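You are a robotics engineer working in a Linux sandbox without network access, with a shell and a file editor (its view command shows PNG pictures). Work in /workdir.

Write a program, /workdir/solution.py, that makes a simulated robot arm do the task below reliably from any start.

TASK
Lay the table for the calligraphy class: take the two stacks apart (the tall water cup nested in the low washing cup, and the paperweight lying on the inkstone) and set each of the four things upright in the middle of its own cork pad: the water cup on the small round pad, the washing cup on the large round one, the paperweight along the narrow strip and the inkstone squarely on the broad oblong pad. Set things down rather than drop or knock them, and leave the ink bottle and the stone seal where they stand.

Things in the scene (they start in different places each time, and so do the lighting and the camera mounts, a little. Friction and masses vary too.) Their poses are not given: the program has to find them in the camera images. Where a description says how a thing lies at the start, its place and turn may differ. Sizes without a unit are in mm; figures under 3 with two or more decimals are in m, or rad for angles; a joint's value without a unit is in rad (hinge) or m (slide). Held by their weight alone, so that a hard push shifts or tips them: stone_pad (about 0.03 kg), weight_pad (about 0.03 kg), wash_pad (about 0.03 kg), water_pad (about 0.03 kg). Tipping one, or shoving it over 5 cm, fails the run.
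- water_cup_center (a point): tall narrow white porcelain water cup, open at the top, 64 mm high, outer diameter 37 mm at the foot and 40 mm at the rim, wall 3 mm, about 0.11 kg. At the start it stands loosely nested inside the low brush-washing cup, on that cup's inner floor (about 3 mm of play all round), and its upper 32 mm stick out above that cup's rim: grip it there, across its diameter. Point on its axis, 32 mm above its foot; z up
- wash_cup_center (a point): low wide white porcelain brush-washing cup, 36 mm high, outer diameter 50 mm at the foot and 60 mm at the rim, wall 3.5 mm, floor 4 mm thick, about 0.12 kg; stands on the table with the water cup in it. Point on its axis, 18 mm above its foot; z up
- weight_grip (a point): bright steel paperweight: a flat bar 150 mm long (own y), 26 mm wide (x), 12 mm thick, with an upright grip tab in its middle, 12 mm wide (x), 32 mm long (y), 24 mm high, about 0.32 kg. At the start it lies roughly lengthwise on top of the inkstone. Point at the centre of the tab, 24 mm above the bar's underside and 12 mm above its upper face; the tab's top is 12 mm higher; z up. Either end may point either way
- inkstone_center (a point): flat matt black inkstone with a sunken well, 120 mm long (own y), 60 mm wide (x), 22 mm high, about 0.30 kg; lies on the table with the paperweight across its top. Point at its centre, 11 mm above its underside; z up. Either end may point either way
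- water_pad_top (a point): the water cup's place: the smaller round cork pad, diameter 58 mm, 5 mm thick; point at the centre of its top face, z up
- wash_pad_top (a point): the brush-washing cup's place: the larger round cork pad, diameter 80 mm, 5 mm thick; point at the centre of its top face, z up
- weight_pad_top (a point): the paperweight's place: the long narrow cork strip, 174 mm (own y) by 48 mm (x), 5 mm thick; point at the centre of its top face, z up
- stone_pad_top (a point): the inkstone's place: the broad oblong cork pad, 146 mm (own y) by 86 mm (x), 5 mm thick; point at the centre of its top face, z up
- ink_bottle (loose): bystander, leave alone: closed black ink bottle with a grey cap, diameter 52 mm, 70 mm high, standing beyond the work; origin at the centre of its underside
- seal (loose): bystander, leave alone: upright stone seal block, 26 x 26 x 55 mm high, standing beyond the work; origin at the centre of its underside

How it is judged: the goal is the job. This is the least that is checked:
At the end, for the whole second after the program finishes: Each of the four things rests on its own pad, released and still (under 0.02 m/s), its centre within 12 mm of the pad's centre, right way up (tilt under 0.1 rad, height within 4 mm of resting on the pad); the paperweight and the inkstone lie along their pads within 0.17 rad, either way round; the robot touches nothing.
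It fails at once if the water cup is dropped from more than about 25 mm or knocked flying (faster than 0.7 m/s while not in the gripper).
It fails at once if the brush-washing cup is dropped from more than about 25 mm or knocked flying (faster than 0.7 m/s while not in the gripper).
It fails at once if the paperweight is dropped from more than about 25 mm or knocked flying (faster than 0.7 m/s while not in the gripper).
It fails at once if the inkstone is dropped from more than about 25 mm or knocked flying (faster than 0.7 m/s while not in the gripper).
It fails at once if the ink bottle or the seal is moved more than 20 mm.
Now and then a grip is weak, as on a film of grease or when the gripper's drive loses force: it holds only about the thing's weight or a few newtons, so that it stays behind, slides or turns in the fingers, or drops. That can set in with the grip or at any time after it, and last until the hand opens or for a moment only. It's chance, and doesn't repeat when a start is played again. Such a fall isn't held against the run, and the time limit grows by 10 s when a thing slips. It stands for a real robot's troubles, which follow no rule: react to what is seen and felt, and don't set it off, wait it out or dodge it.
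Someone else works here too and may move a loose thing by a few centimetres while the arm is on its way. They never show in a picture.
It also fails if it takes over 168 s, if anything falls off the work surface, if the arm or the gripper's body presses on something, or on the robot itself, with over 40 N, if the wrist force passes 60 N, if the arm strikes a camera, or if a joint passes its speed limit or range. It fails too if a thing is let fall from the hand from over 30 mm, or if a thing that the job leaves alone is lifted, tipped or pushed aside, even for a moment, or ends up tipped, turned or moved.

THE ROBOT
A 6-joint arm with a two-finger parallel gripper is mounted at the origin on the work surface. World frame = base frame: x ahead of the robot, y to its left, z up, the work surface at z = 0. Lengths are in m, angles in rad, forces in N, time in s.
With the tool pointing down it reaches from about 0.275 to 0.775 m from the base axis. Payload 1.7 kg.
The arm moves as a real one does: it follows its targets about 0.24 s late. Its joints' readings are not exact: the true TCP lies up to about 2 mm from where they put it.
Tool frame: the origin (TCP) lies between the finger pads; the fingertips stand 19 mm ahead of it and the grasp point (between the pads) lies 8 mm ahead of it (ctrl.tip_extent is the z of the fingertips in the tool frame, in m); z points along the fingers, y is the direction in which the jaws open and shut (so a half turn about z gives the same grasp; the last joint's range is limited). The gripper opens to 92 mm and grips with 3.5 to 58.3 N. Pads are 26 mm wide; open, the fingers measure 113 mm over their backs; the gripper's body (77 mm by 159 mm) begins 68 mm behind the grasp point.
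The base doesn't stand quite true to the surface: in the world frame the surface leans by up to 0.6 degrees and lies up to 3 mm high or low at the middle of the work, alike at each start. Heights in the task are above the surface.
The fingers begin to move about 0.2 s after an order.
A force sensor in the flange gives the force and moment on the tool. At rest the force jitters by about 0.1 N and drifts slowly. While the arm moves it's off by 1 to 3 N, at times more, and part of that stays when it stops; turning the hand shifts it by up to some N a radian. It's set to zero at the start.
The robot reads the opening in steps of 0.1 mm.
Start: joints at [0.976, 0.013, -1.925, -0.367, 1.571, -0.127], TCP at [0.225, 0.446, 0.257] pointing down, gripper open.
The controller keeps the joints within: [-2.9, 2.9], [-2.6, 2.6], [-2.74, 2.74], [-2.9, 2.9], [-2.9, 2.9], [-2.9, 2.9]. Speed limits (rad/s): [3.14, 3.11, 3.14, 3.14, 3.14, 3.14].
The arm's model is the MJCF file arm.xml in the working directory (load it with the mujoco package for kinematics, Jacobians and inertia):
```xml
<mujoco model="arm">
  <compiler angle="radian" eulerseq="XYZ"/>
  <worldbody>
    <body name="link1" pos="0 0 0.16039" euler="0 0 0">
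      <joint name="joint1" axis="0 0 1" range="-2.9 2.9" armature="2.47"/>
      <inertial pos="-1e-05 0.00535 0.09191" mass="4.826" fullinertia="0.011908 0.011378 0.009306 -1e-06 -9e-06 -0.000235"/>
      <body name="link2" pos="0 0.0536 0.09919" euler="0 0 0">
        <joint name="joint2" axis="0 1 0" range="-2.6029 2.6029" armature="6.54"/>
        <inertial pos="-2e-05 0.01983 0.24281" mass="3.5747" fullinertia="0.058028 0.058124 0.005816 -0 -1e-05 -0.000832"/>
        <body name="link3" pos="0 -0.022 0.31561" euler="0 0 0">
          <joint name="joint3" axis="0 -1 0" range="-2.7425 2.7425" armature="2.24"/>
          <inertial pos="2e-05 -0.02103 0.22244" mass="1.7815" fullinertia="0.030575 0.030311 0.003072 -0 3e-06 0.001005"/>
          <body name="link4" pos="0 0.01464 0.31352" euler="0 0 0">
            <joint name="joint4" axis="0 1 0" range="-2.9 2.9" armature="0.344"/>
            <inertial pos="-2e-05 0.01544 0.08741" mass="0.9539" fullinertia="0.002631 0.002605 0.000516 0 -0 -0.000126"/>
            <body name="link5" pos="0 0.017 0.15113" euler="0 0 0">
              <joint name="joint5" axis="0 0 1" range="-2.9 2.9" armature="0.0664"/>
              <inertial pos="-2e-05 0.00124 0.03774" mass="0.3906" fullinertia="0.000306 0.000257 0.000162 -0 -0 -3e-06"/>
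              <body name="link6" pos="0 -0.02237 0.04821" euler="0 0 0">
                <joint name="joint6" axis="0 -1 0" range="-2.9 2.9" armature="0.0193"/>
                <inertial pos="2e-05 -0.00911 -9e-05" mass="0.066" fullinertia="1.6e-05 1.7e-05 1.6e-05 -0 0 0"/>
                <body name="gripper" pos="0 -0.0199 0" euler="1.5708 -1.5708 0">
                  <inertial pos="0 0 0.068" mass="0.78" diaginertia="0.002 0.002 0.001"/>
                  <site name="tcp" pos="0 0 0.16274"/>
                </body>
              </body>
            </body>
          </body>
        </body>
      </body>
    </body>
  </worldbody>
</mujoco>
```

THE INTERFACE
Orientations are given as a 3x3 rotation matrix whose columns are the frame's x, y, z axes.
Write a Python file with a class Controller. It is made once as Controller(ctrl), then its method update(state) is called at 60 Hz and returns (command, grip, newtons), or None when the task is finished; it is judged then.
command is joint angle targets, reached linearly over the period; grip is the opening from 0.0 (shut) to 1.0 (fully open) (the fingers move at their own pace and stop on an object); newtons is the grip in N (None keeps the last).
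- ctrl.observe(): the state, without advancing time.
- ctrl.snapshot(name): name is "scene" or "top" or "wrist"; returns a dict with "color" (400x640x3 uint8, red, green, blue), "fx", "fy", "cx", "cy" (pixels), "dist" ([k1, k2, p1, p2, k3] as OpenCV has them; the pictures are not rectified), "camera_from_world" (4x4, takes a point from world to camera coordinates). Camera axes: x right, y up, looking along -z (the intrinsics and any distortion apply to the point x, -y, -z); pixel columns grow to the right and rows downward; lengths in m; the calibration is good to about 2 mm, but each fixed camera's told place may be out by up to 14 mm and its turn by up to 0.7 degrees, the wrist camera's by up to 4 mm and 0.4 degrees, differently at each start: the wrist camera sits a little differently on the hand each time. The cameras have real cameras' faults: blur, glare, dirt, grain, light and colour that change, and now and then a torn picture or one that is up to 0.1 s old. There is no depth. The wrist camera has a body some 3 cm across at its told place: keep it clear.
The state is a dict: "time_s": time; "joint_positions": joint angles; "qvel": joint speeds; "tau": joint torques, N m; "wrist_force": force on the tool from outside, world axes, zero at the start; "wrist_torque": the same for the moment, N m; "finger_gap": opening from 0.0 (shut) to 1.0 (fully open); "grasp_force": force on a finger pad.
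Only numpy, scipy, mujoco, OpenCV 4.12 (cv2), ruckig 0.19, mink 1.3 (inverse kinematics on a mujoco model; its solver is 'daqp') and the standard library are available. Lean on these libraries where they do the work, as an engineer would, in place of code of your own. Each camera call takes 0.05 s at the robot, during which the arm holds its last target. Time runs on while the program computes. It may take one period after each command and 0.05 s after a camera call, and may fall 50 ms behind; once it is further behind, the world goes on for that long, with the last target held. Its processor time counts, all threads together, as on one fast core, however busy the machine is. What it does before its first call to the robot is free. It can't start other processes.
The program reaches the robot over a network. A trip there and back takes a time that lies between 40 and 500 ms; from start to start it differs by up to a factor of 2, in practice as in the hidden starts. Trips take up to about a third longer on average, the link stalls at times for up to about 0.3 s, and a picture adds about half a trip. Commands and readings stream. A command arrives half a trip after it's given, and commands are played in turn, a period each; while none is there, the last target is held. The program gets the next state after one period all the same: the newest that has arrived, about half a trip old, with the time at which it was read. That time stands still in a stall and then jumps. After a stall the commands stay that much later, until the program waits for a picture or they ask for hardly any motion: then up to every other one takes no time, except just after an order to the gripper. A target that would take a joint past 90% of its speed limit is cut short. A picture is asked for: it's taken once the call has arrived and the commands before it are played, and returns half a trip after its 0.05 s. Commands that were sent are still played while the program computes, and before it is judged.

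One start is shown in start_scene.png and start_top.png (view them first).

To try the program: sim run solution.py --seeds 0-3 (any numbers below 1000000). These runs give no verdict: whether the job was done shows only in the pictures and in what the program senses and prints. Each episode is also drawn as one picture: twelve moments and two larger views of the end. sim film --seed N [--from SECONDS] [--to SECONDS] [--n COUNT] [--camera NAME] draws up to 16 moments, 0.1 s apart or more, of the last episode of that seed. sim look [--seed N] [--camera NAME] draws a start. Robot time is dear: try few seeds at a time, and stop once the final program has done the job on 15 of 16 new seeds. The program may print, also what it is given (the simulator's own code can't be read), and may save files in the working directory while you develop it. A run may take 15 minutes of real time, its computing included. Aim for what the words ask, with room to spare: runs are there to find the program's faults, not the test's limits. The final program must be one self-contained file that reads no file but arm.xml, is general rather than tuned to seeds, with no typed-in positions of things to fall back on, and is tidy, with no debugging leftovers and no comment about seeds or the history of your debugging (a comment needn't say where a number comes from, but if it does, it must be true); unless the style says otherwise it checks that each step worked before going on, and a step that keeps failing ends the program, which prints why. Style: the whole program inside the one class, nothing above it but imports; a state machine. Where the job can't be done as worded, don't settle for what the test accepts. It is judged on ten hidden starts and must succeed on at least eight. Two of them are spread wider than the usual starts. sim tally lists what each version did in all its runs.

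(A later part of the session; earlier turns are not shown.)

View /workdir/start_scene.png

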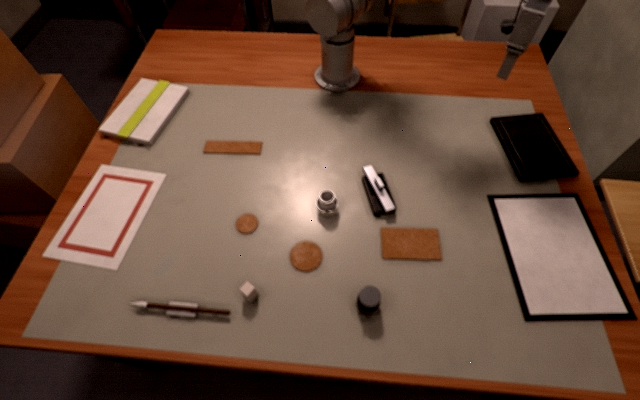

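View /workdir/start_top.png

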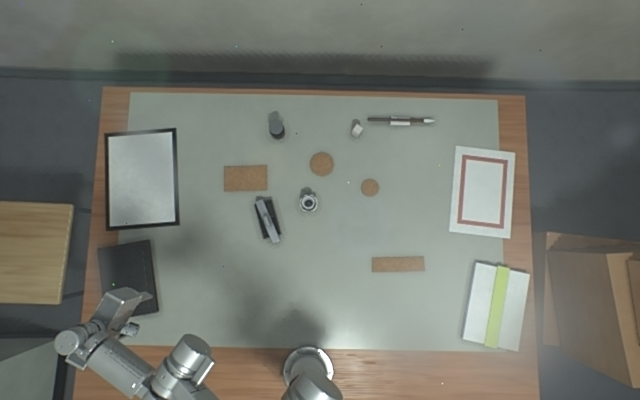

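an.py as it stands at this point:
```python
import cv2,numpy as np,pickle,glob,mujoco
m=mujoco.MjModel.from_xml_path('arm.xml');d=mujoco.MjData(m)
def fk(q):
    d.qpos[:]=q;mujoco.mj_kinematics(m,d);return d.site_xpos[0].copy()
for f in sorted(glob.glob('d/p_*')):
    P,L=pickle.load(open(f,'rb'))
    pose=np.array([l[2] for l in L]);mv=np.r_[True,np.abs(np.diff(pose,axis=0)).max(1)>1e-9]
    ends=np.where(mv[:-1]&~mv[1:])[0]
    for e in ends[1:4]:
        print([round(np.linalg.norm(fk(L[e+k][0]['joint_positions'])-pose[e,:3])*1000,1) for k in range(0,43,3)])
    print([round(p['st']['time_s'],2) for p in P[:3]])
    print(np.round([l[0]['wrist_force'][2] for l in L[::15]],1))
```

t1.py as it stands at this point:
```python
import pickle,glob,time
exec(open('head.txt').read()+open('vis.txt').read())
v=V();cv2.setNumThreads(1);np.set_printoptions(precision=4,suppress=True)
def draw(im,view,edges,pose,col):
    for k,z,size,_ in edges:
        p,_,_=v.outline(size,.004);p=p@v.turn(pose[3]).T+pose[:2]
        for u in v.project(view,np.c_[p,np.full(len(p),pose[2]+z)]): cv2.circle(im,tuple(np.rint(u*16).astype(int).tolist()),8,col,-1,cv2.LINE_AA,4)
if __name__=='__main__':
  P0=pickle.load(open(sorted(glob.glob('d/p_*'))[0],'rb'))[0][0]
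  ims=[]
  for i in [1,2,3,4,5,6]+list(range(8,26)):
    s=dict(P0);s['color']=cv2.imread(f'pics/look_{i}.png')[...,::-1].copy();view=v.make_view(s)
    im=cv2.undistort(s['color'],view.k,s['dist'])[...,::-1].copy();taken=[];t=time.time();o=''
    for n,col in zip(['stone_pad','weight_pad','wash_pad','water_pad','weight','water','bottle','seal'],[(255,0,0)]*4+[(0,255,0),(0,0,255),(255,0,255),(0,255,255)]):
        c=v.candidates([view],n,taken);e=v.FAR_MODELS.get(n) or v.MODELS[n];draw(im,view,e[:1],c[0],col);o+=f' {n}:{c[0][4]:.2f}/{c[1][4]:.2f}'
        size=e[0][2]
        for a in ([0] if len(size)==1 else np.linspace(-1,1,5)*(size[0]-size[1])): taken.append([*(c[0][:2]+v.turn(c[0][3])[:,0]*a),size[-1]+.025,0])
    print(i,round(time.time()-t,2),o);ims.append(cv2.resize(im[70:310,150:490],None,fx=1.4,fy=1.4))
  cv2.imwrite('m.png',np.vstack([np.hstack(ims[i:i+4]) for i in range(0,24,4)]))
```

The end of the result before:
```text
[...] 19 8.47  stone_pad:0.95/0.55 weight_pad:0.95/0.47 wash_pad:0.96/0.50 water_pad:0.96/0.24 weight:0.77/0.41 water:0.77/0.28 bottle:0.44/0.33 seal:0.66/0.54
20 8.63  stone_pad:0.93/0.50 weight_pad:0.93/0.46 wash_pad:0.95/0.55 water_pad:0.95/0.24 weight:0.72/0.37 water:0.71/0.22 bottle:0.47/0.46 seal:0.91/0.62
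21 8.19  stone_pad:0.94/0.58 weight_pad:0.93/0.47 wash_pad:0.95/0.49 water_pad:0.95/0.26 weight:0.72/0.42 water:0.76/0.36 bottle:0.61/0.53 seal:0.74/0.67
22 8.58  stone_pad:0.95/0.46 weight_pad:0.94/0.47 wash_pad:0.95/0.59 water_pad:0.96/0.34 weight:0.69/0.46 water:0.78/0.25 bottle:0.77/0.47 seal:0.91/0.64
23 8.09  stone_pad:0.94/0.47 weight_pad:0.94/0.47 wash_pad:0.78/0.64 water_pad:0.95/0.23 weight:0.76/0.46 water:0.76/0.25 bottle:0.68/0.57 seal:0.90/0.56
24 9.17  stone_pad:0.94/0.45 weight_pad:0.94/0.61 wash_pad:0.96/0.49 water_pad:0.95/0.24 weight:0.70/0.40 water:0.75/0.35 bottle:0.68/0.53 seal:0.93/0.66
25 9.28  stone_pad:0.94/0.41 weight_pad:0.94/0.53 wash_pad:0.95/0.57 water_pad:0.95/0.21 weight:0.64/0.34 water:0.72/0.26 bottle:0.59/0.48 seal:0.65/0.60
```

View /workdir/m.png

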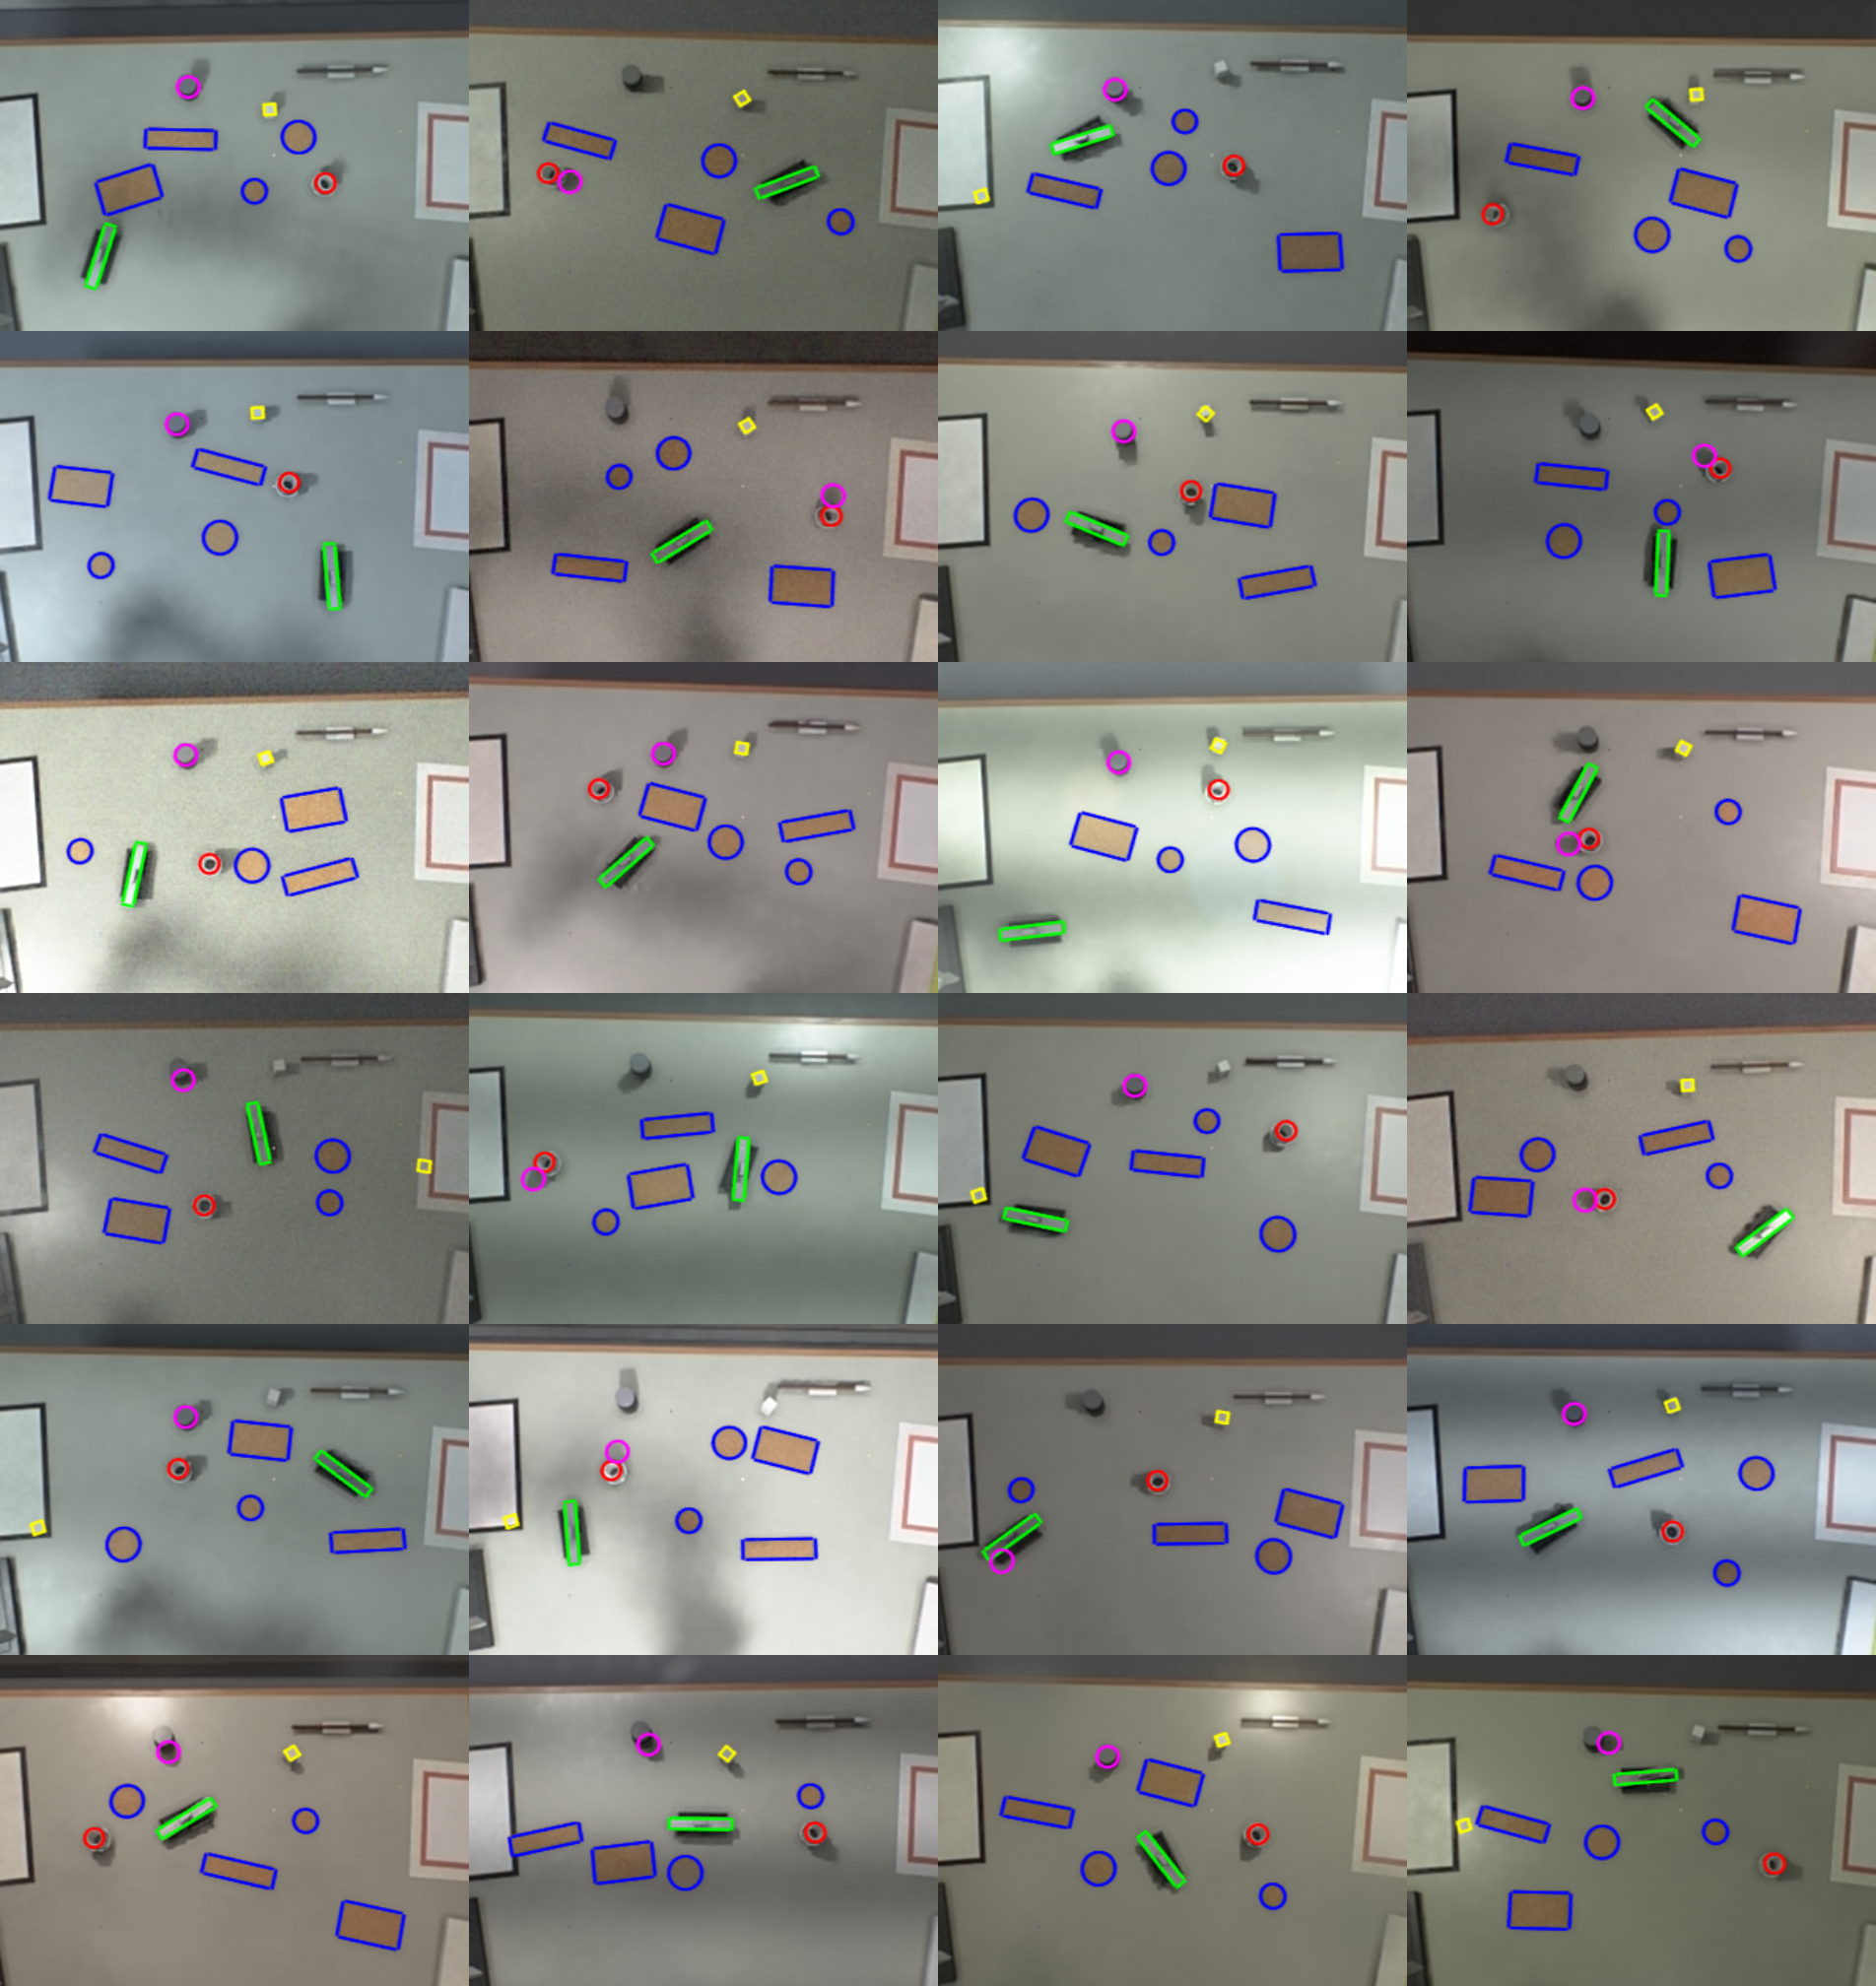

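```bash
cd /workdir; python - <<'E'
s=open('vis.txt').read()
a=s.index('    def edge_field');b=s.index('    def find_edges')
s=s[:a]+'''    def edge_field(self, view, kind, z, corner, cell, shape):
        """Edges of one kind on a level grid at height z, as complex directions of length up to 1."""
        matrix = self.projection(view)
        warp = np.c_[matrix[:, :2] * cell, matrix @ np.r_[corner, z, 1]]
        flags = cv2.INTER_LINEAR | cv2.WARP_INVERSE_MAP
        cell_pixels = cell * view.k[0, 0] / (view.camera[2, 3] - z)
        valid = cv2.warpPerspective(view.mask, warp, shape, flags=flags)
        gains, faint = self.EDGES[kind]
        field, energy = 0, faint ** 2
        for index in np.flatnonzero(gains):
            smooth = cv2.GaussianBlur(view.layers[..., index], (0, 0), 0.5 * cell_pixels)
            flat = cv2.warpPerspective(smooth, warp, shape, flags=flags, borderMode=cv2.BORDER_REPLICATE)
            slope = (cv2.Sobel(flat, -1, 1, 0) + 1j * cv2.Sobel(flat, -1, 0, 1)) * (gains[index] / 8)
            field = field + (slope ** 2 if kind == "steel" else slope)  # squared: either polarity counts
            energy = energy + np.abs(slope) ** 2
        return valid * field / (energy if kind == "steel" else np.sqrt(energy))

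    def match(self, view, edges, centre, reach, base, yaws, cell):
        """Score an edge model at every place within reach of centre: (places, scores, best yaws)."""
        half = np.ceil(np.broadcast_to(reach, 2) / cell).astype(int)
        rim = int(max(np.linalg.norm(size) for _, _, size, _ in edges) / cell) + 2
        corner = centre - (half + rim) * cell
        shape = tuple(fft.next_fast_len(n) for n in 2 * (half + rim) + 1)
        parts = [(fft.fft2(self.edge_field(view, kind, base + z, corner, cell, shape)), share,
                  2 if kind == "steel" else 1, *self.outline(size, cell)) for kind, z, size, share in edges]
        scores = []
        for yaw in yaws:
            spectrum = 0
            for field, share, power, points, normals, weights in parts:
                cells = np.rint(points @ self.turn(yaw).T / cell).astype(int) + rim
                template = np.zeros(field.shape, np.complex64)
                directions = (normals @ [1, 1j] * np.exp(1j * yaw)) ** power
                np.add.at(template, (cells[:, 1], cells[:, 0]), share * weights * directions)
                spectrum = spectrum + field * fft.fft2(template).conj()
            scores.append(fft.ifft2(spectrum).real[:2 * half[1] + 1, :2 * half[0] + 1])
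        grid = np.dstack(np.meshgrid(*(np.arange(-n, n + 1) for n in half)))
        return centre + grid * cell, np.max(scores, 0), np.asarray(yaws)[np.argmax(scores, 0)]

'''+s[b:]
a=s.index('    def candidates')
s=s[:a]+'''    def candidates(self, view, edges, taken, nearest_x=0.0):
        """The two likeliest poses of an edge model in a fixed camera's view, outside the taken discs."""
        size = edges[0][2]
        yaws = np.arange(0, np.pi, 0.005 / size[0]) if len(size) == 2 else [0.0]
        places, scores, turns = self.match(view, edges, self.AREA_CENTRE, self.AREA_REACH, 0.0, yaws, 0.003)
        scores[places[..., 0] < nearest_x] = -1
        for x, y, radius, _ in taken:
            scores[np.linalg.norm(places - (x, y), axis=2) < radius] = -1
        poses = []
        for _ in range(2):
            best = np.unravel_index(scores.argmax(), scores.shape)
            poses.append(np.r_[places[best], 0.0, turns[best]])
            scores[np.linalg.norm(places - places[best], axis=2) < 0.05] = -1
        return poses
'''
open('vis.txt','w').write(s)
h=open('head.txt').read().replace('import cv2','import cv2\nfrom scipy import fft').replace('np.array([0.5,0.0]); AREA_REACH=(0.30,0.45)','np.array([0.53,0.0]); AREA_REACH=(0.33,0.44)')
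open('head.txt','w').write(h)
t=open('t1.py').read().replace("c=v.candidates([view],n,taken);e=v.FAR_MODELS.get(n) or v.MODELS[n];","e=v.FAR_MODELS.get(n) or v.MODELS[n];c=v.candidates(view,e,taken,max(t[0] for t in taken)-.02 if n in('bottle','seal') else 0);").replace(";o+=f' {n}:{c[0][4]:.2f}/{c[1][4]:.2f}'","")
open('t1.py','w').write(t)
E
python t1.py | tail -3
cat > t2.py <<'E'
from t1 import *
for k,f in enumerate(sorted(glob.glob('d/p_*'))):
    P,L=pickle.load(open(f,'rb'));top=v.make_view(P[0]);sc=v.make_view(P[1]);G={}
    for n in ['stone_pad','weight_pad','wash_pad','water_pad','weight','water']:
        e=v.FAR_MODELS.get(n) or v.MODELS[n];G[n]=v.candidates(top,e,[])[0];print(n,G[n],v.candidates(sc,e,[])[0])
    G['wash']=G['water'];G['stone']=G['weight'];ims=[]
    for p in P[3:-2]:
        view=v.make_view(p);im=cv2.undistort(p['color'],view.k,p['dist'])[...,::-1].copy();T=p['T']
        for s in(-1,1):
            b=np.array(list(itertools.product((-.017,.017),(s*.043,s*.062),(-.06,.022))));view=v.hide(view,b@T[:3,:3].T+T[:3,3])
        im[view.mask==0]//=2
        for n,g in G.items():
            if np.linalg.norm(g[:2]-p['pose'][:2])>.08: continue
            t=time.time();r=v.detect(view,n,g,.045,[{'weight':.022,'water':.004}.get(n,0)],.5,.004)
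            print('  ',n,r.pose,'%.2f %.2f %.2f t%.2f'%(r.score,r.fit,r.seen,time.time()-t));draw(im,view,v.MODELS[n],r.pose,(0,255,0))
        ims.append(im)
    ims=(ims+[im*0]*12)[:12];cv2.imwrite(f'm{k}.png',np.vstack([np.hstack(ims[i:i+3]) for i in (0,3,6,9)]))
E
python t2.py
```

View /workdir/m.png

View /workdir/m2.png

```text
23 0.96 
24 0.89 
25 0.77 
stone_pad [0.491  0.186  0.     1.6438] [0.485  0.195  0.     1.6438]
weight_pad [0.551  0.378  0.     1.7816] [0.551  0.384  0.     1.7241]
wash_pad [0.464 0.036 0.    0.   ] [0.458 0.048 0.    0.   ]
water_pad [ 0.647 -0.273  0.     0.   ] [ 0.647 -0.255  0.     0.   ]
weight [ 0.578  -0.003   0.      1.5333] [0.572  0.012  0.     1.5333]
water [ 0.548 -0.267  0.     0.   ] [ 0.548 -0.252  0.     0.   ]
   weight_pad [ 0.5537  0.3833 -0.0045  1.7788] 0.95 1.00 1.00 t0.05
   stone_pad [ 0.4923  0.1889 -0.0033  1.6689] 0.98 1.00 1.00 t0.04
   weight [0.5805 0.0017 0.0148 1.5825] 0.80 1.00 1.00 t0.06
   stone [ 0.5785 -0.0068  0.0052  1.5389] 0.64 0.66 0.94 t0.04
   weight [0.5809 0.0027 0.0152 1.5839] 0.73 0.93 0.96 t0.06
   stone [ 0.5744 -0.0013 -0.0064  1.5373] 0.69 0.76 1.00 t0.03
   weight [0.5805 0.0006 0.0136 1.5837] 0.74 0.87 0.87 t0.05
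   stone [ 0.5736 -0.0035 -0.0055  1.5375] 0.71 0.71 1.00 t0.03
   water_pad [ 0.6533 -0.2675 -0.0057  0.    ] 0.98 1.00 1.00 t0.02
   water [ 0.5541 -0.2635 -0.0052  0.    ] 0.81 0.98 1.00 t0.02
   wash [ 0.554  -0.2636 -0.0101 -0.    ] 0.61 0.78 1.00 t0.02
   water [ 0.5555 -0.2624 -0.005   0.    ] 0.77 0.99 1.00 t0.02
   wash [ 0.555  -0.263  -0.0062 -0.    ] 0.42 0.52 1.00 t0.02
   water [ 0.5543 -0.2646 -0.0042  0.    ] 0.61 0.96 1.00 t0.02
   wash [ 0.5542 -0.2646 -0.0086 -0.    ] 0.48 0.81 1.00 t0.02
stone_pad [0.566  0.168  0.     1.3014] [0.578  0.159  0.     1.3014]
weight_pad [ 0.365  -0.294   0.      1.3793] [ 0.377  -0.303   0.      1.3218]
wash_pad [ 0.542 -0.204  0.     0.   ] [ 0.554 -0.213  0.     0.   ]
water_pad [0.506 0.003 0.    0.   ] [ 0.518 -0.006  0.     0.   ]
weight [0.332  0.336  0.     1.6667] [0.374  0.324  0.     1.6667]
water [ 0.665 -0.114  0.     0.   ] [ 0.677 -0.126  0.     0.   ]
   weight [0.3483 0.3344 0.0181 1.6383] 0.88 0.93 1.00 t0.05
   stone [ 0.3439  0.3277 -0.0033  1.656 ] 0.76 0.82 1.00 t0.03
   weight [0.3465 0.3375 0.0196 1.6397] 0.58 0.63 0.67 t0.05
   stone [ 0.342   0.3314 -0.0027  1.6557] 0.70 0.70 0.80 t0.03
   weight [0.351  0.3356 0.0182 1.6399] 0.72 0.81 0.88 t0.05
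   stone [ 0.3468  0.3291 -0.0024  1.6562] 0.75 0.79 0.98 t0.03
   stone_pad [ 0.5802  0.1656 -0.0036  1.29  ] 0.98 1.00 1.00 t0.04
   water_pad [ 0.5166  0.001  -0.0045 -0.    ] 0.98 1.00 1.00 t0.02
   water_pad [ 0.5175  0.0051 -0.0048 -0.    ] 0.99 1.00 1.00 t0.02
   water_pad [ 0.5204 -0.0002 -0.0054 -0.    ] 0.98 1.00 1.00 t0.02
   water [ 0.6803 -0.1171 -0.0047  0.    ] 0.82 0.98 1.00 t0.02
   wash [ 0.6798 -0.1172 -0.0118  0.    ] 0.56 0.81 1.00 t0.02
   water [ 0.6825 -0.1133 -0.0044  0.    ] 0.74 0.99 1.00 t0.02
   wash [ 0.6822 -0.1131 -0.0054 -0.    ] 0.69 0.62 1.00 t0.02
   water [ 0.6829 -0.1196 -0.0047 -0.    ] 0.72 0.95 1.00 t0.02
   wash [ 0.6829 -0.1199 -0.0063  0.    ] 0.51 0.52 1.00 t0.03
stone_pad [ 0.557  -0.351   0.      1.3014] [ 0.542  -0.363   0.      1.3014]
weight_pad [ 0.506  -0.06    0.      1.6092] [ 0.488  -0.072   0.      1.6092]
wash_pad [ 0.452 -0.261  0.     0.   ] [ 0.437 -0.273  0.     0.   ]
water_pad [0.611 0.36  0.    0.   ] [0.593 0.351 0.    0.   ]
weight [0.491  0.366  0.     2.2667] [0.479  0.351  0.     2.2667]
water [0.626 0.018 0.    0.   ] [0.611 0.009 0.    0.   ]
   weight [0.4833 0.3581 0.0204 2.2304] 0.67 0.77 0.88 t0.05
   stone [ 0.4815  0.3594 -0.0005  2.2171] 0.64 0.43 0.86 t0.03
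   weight [0.4851 0.3577 0.0172 2.2351] 0.72 0.94 0.95 t0.05
   stone [ 0.4775  0.3533 -0.0075  2.214 ] 0.67 0.61 0.89 t0.03
   weight [0.482  0.3539 0.0182 2.2338] 0.83 0.94 0.96 t0.05
   stone [ 0.4795  0.3547 -0.0037  2.2138] 0.54 0.50 0.88 t0.03
   water_pad [ 0.6018  0.3494 -0.0028  0.    ] 0.99 1.00 1.00 t0.02
   water [ 0.6163  0.0064 -0.0039  0.    ] 0.83 0.96 1.00 t0.02
   wash [ 0.6166  0.0065 -0.0054  0.    ] 0.74 0.73 1.00 t0.02
   water [ 0.6192  0.0056 -0.0021 -0.    ] 0.82 0.99 1.00 t0.02
   wash [ 0.6192  0.0054 -0.0064 -0.    ] 0.63 0.85 1.00 t0.02
   water [ 0.6142  0.0037 -0.0032  0.    ] 0.91 1.00 1.00 t0.02
   wash [ 0.6146  0.0049 -0.0061 -0.    ] 0.48 0.72 1.00 t0.02
   weight_pad [ 0.4942 -0.0729 -0.0054  1.5915] 0.97 1.00 1.00 t0.04
   wash_pad [ 0.4404 -0.2769 -0.0044  0.    ] 0.98 1.00 1.00 t0.02
   stone_pad [ 0.5445 -0.3688 -0.0056  1.3038] 0.97 1.00 1.00 t0.04
```

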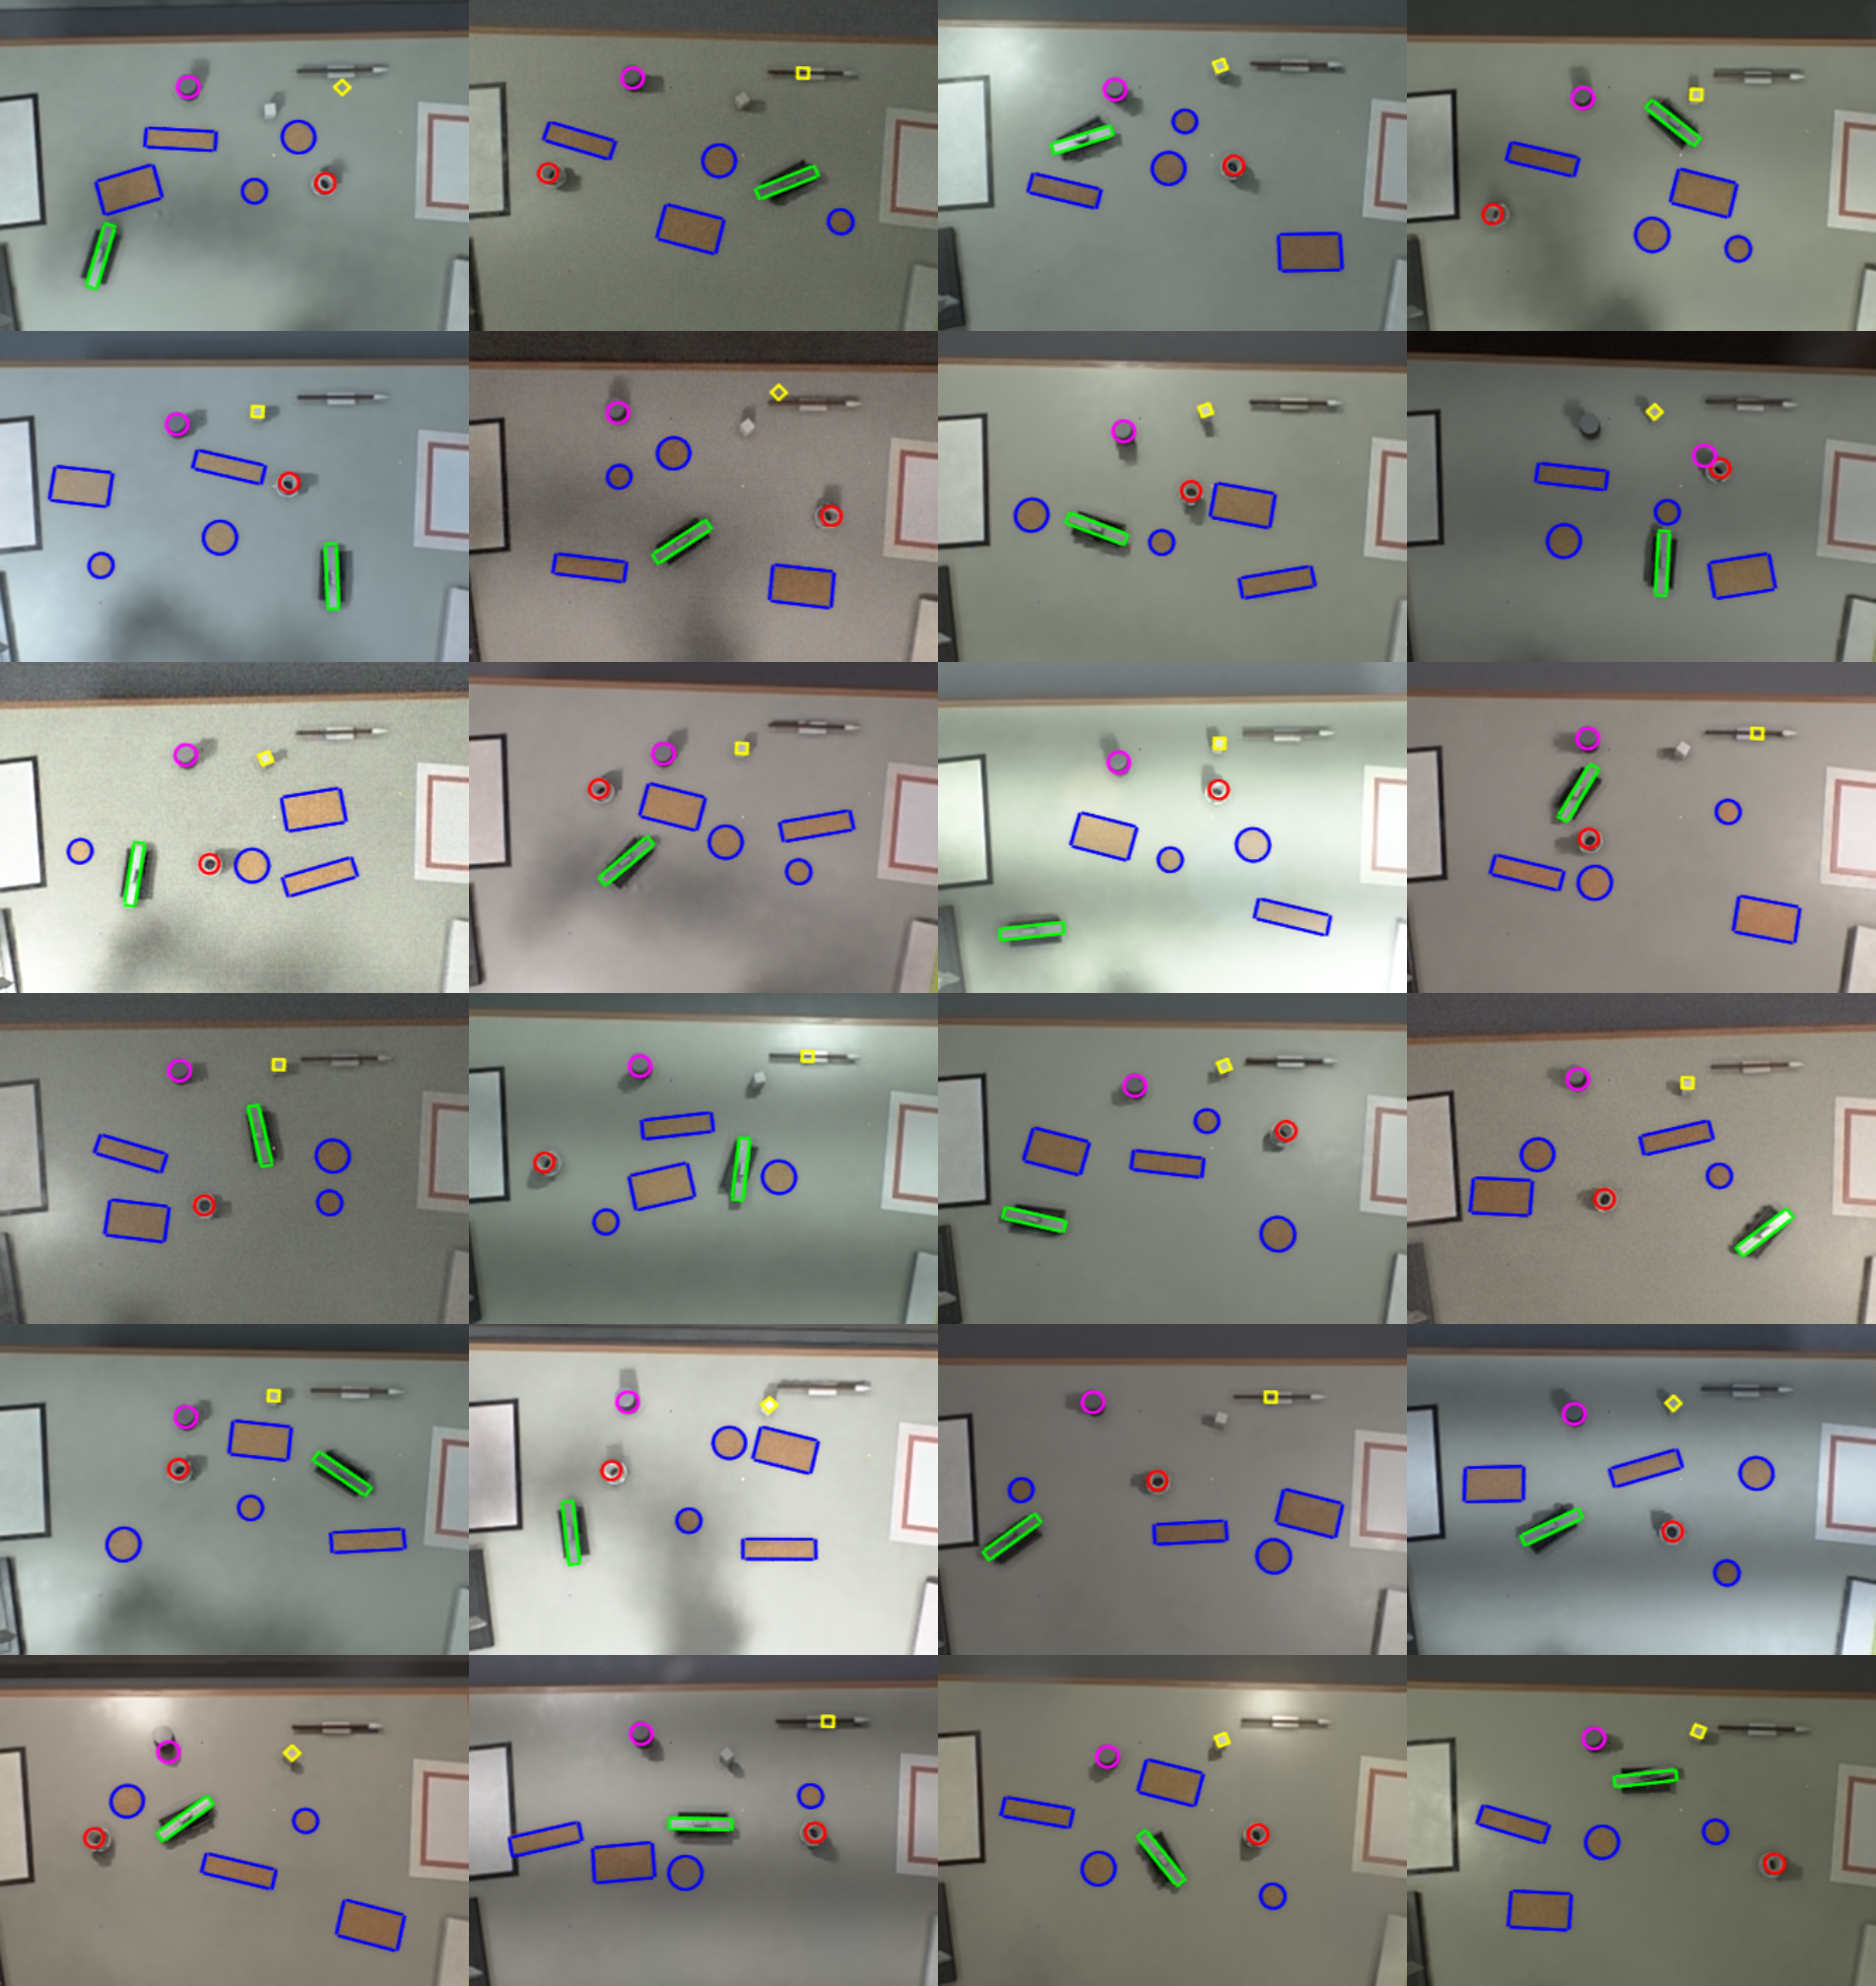

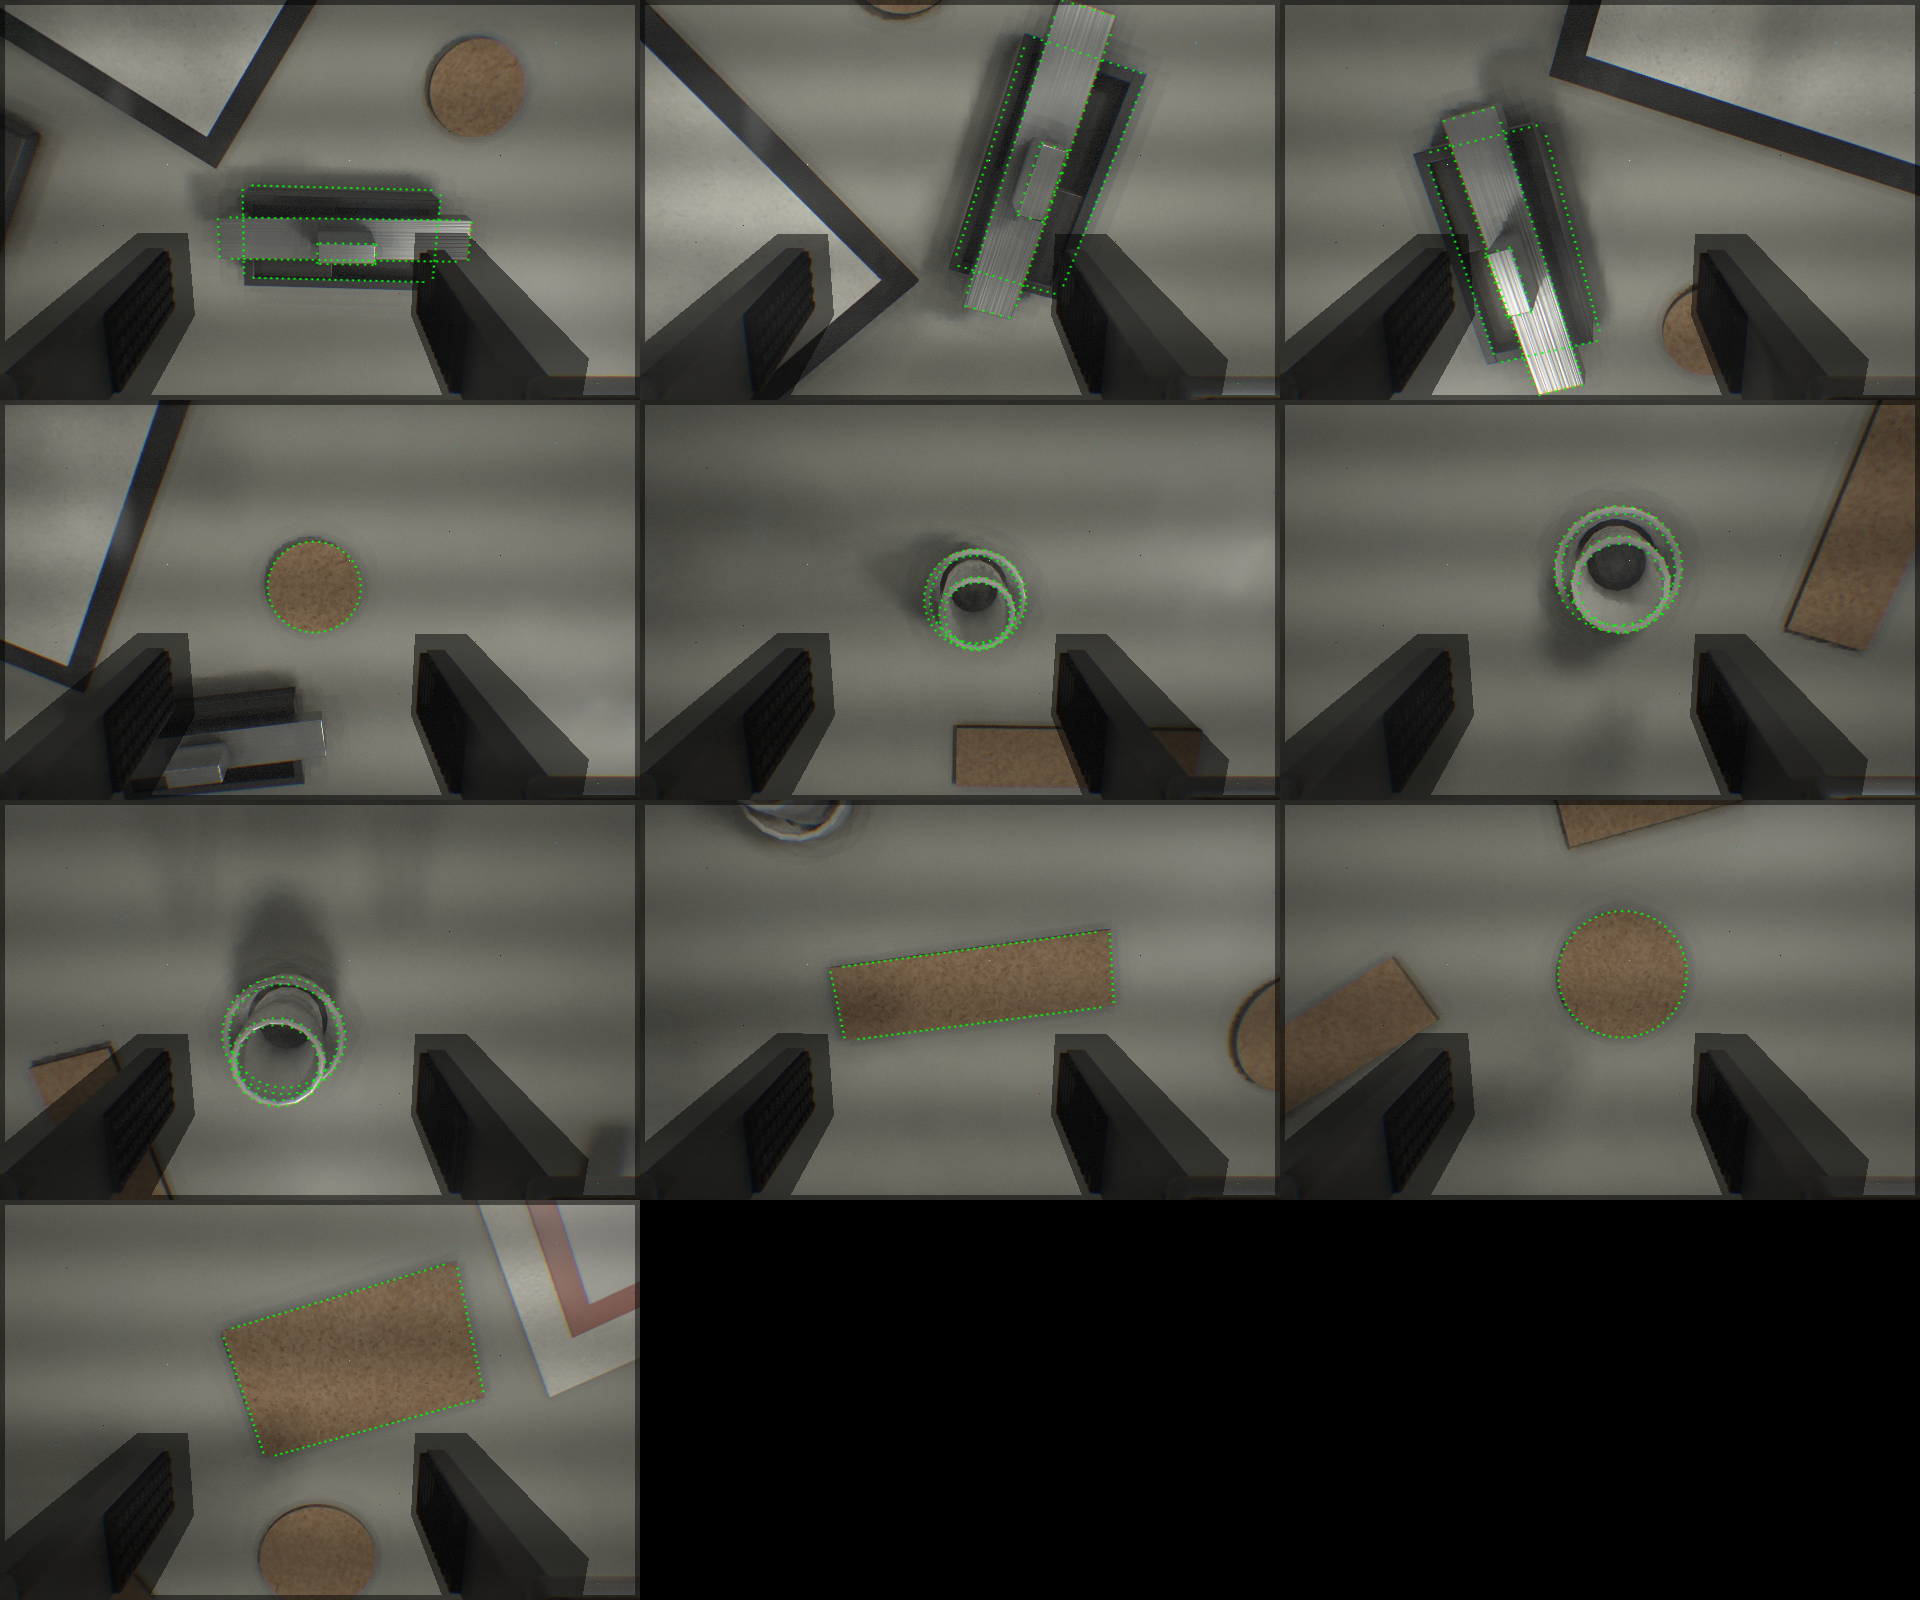

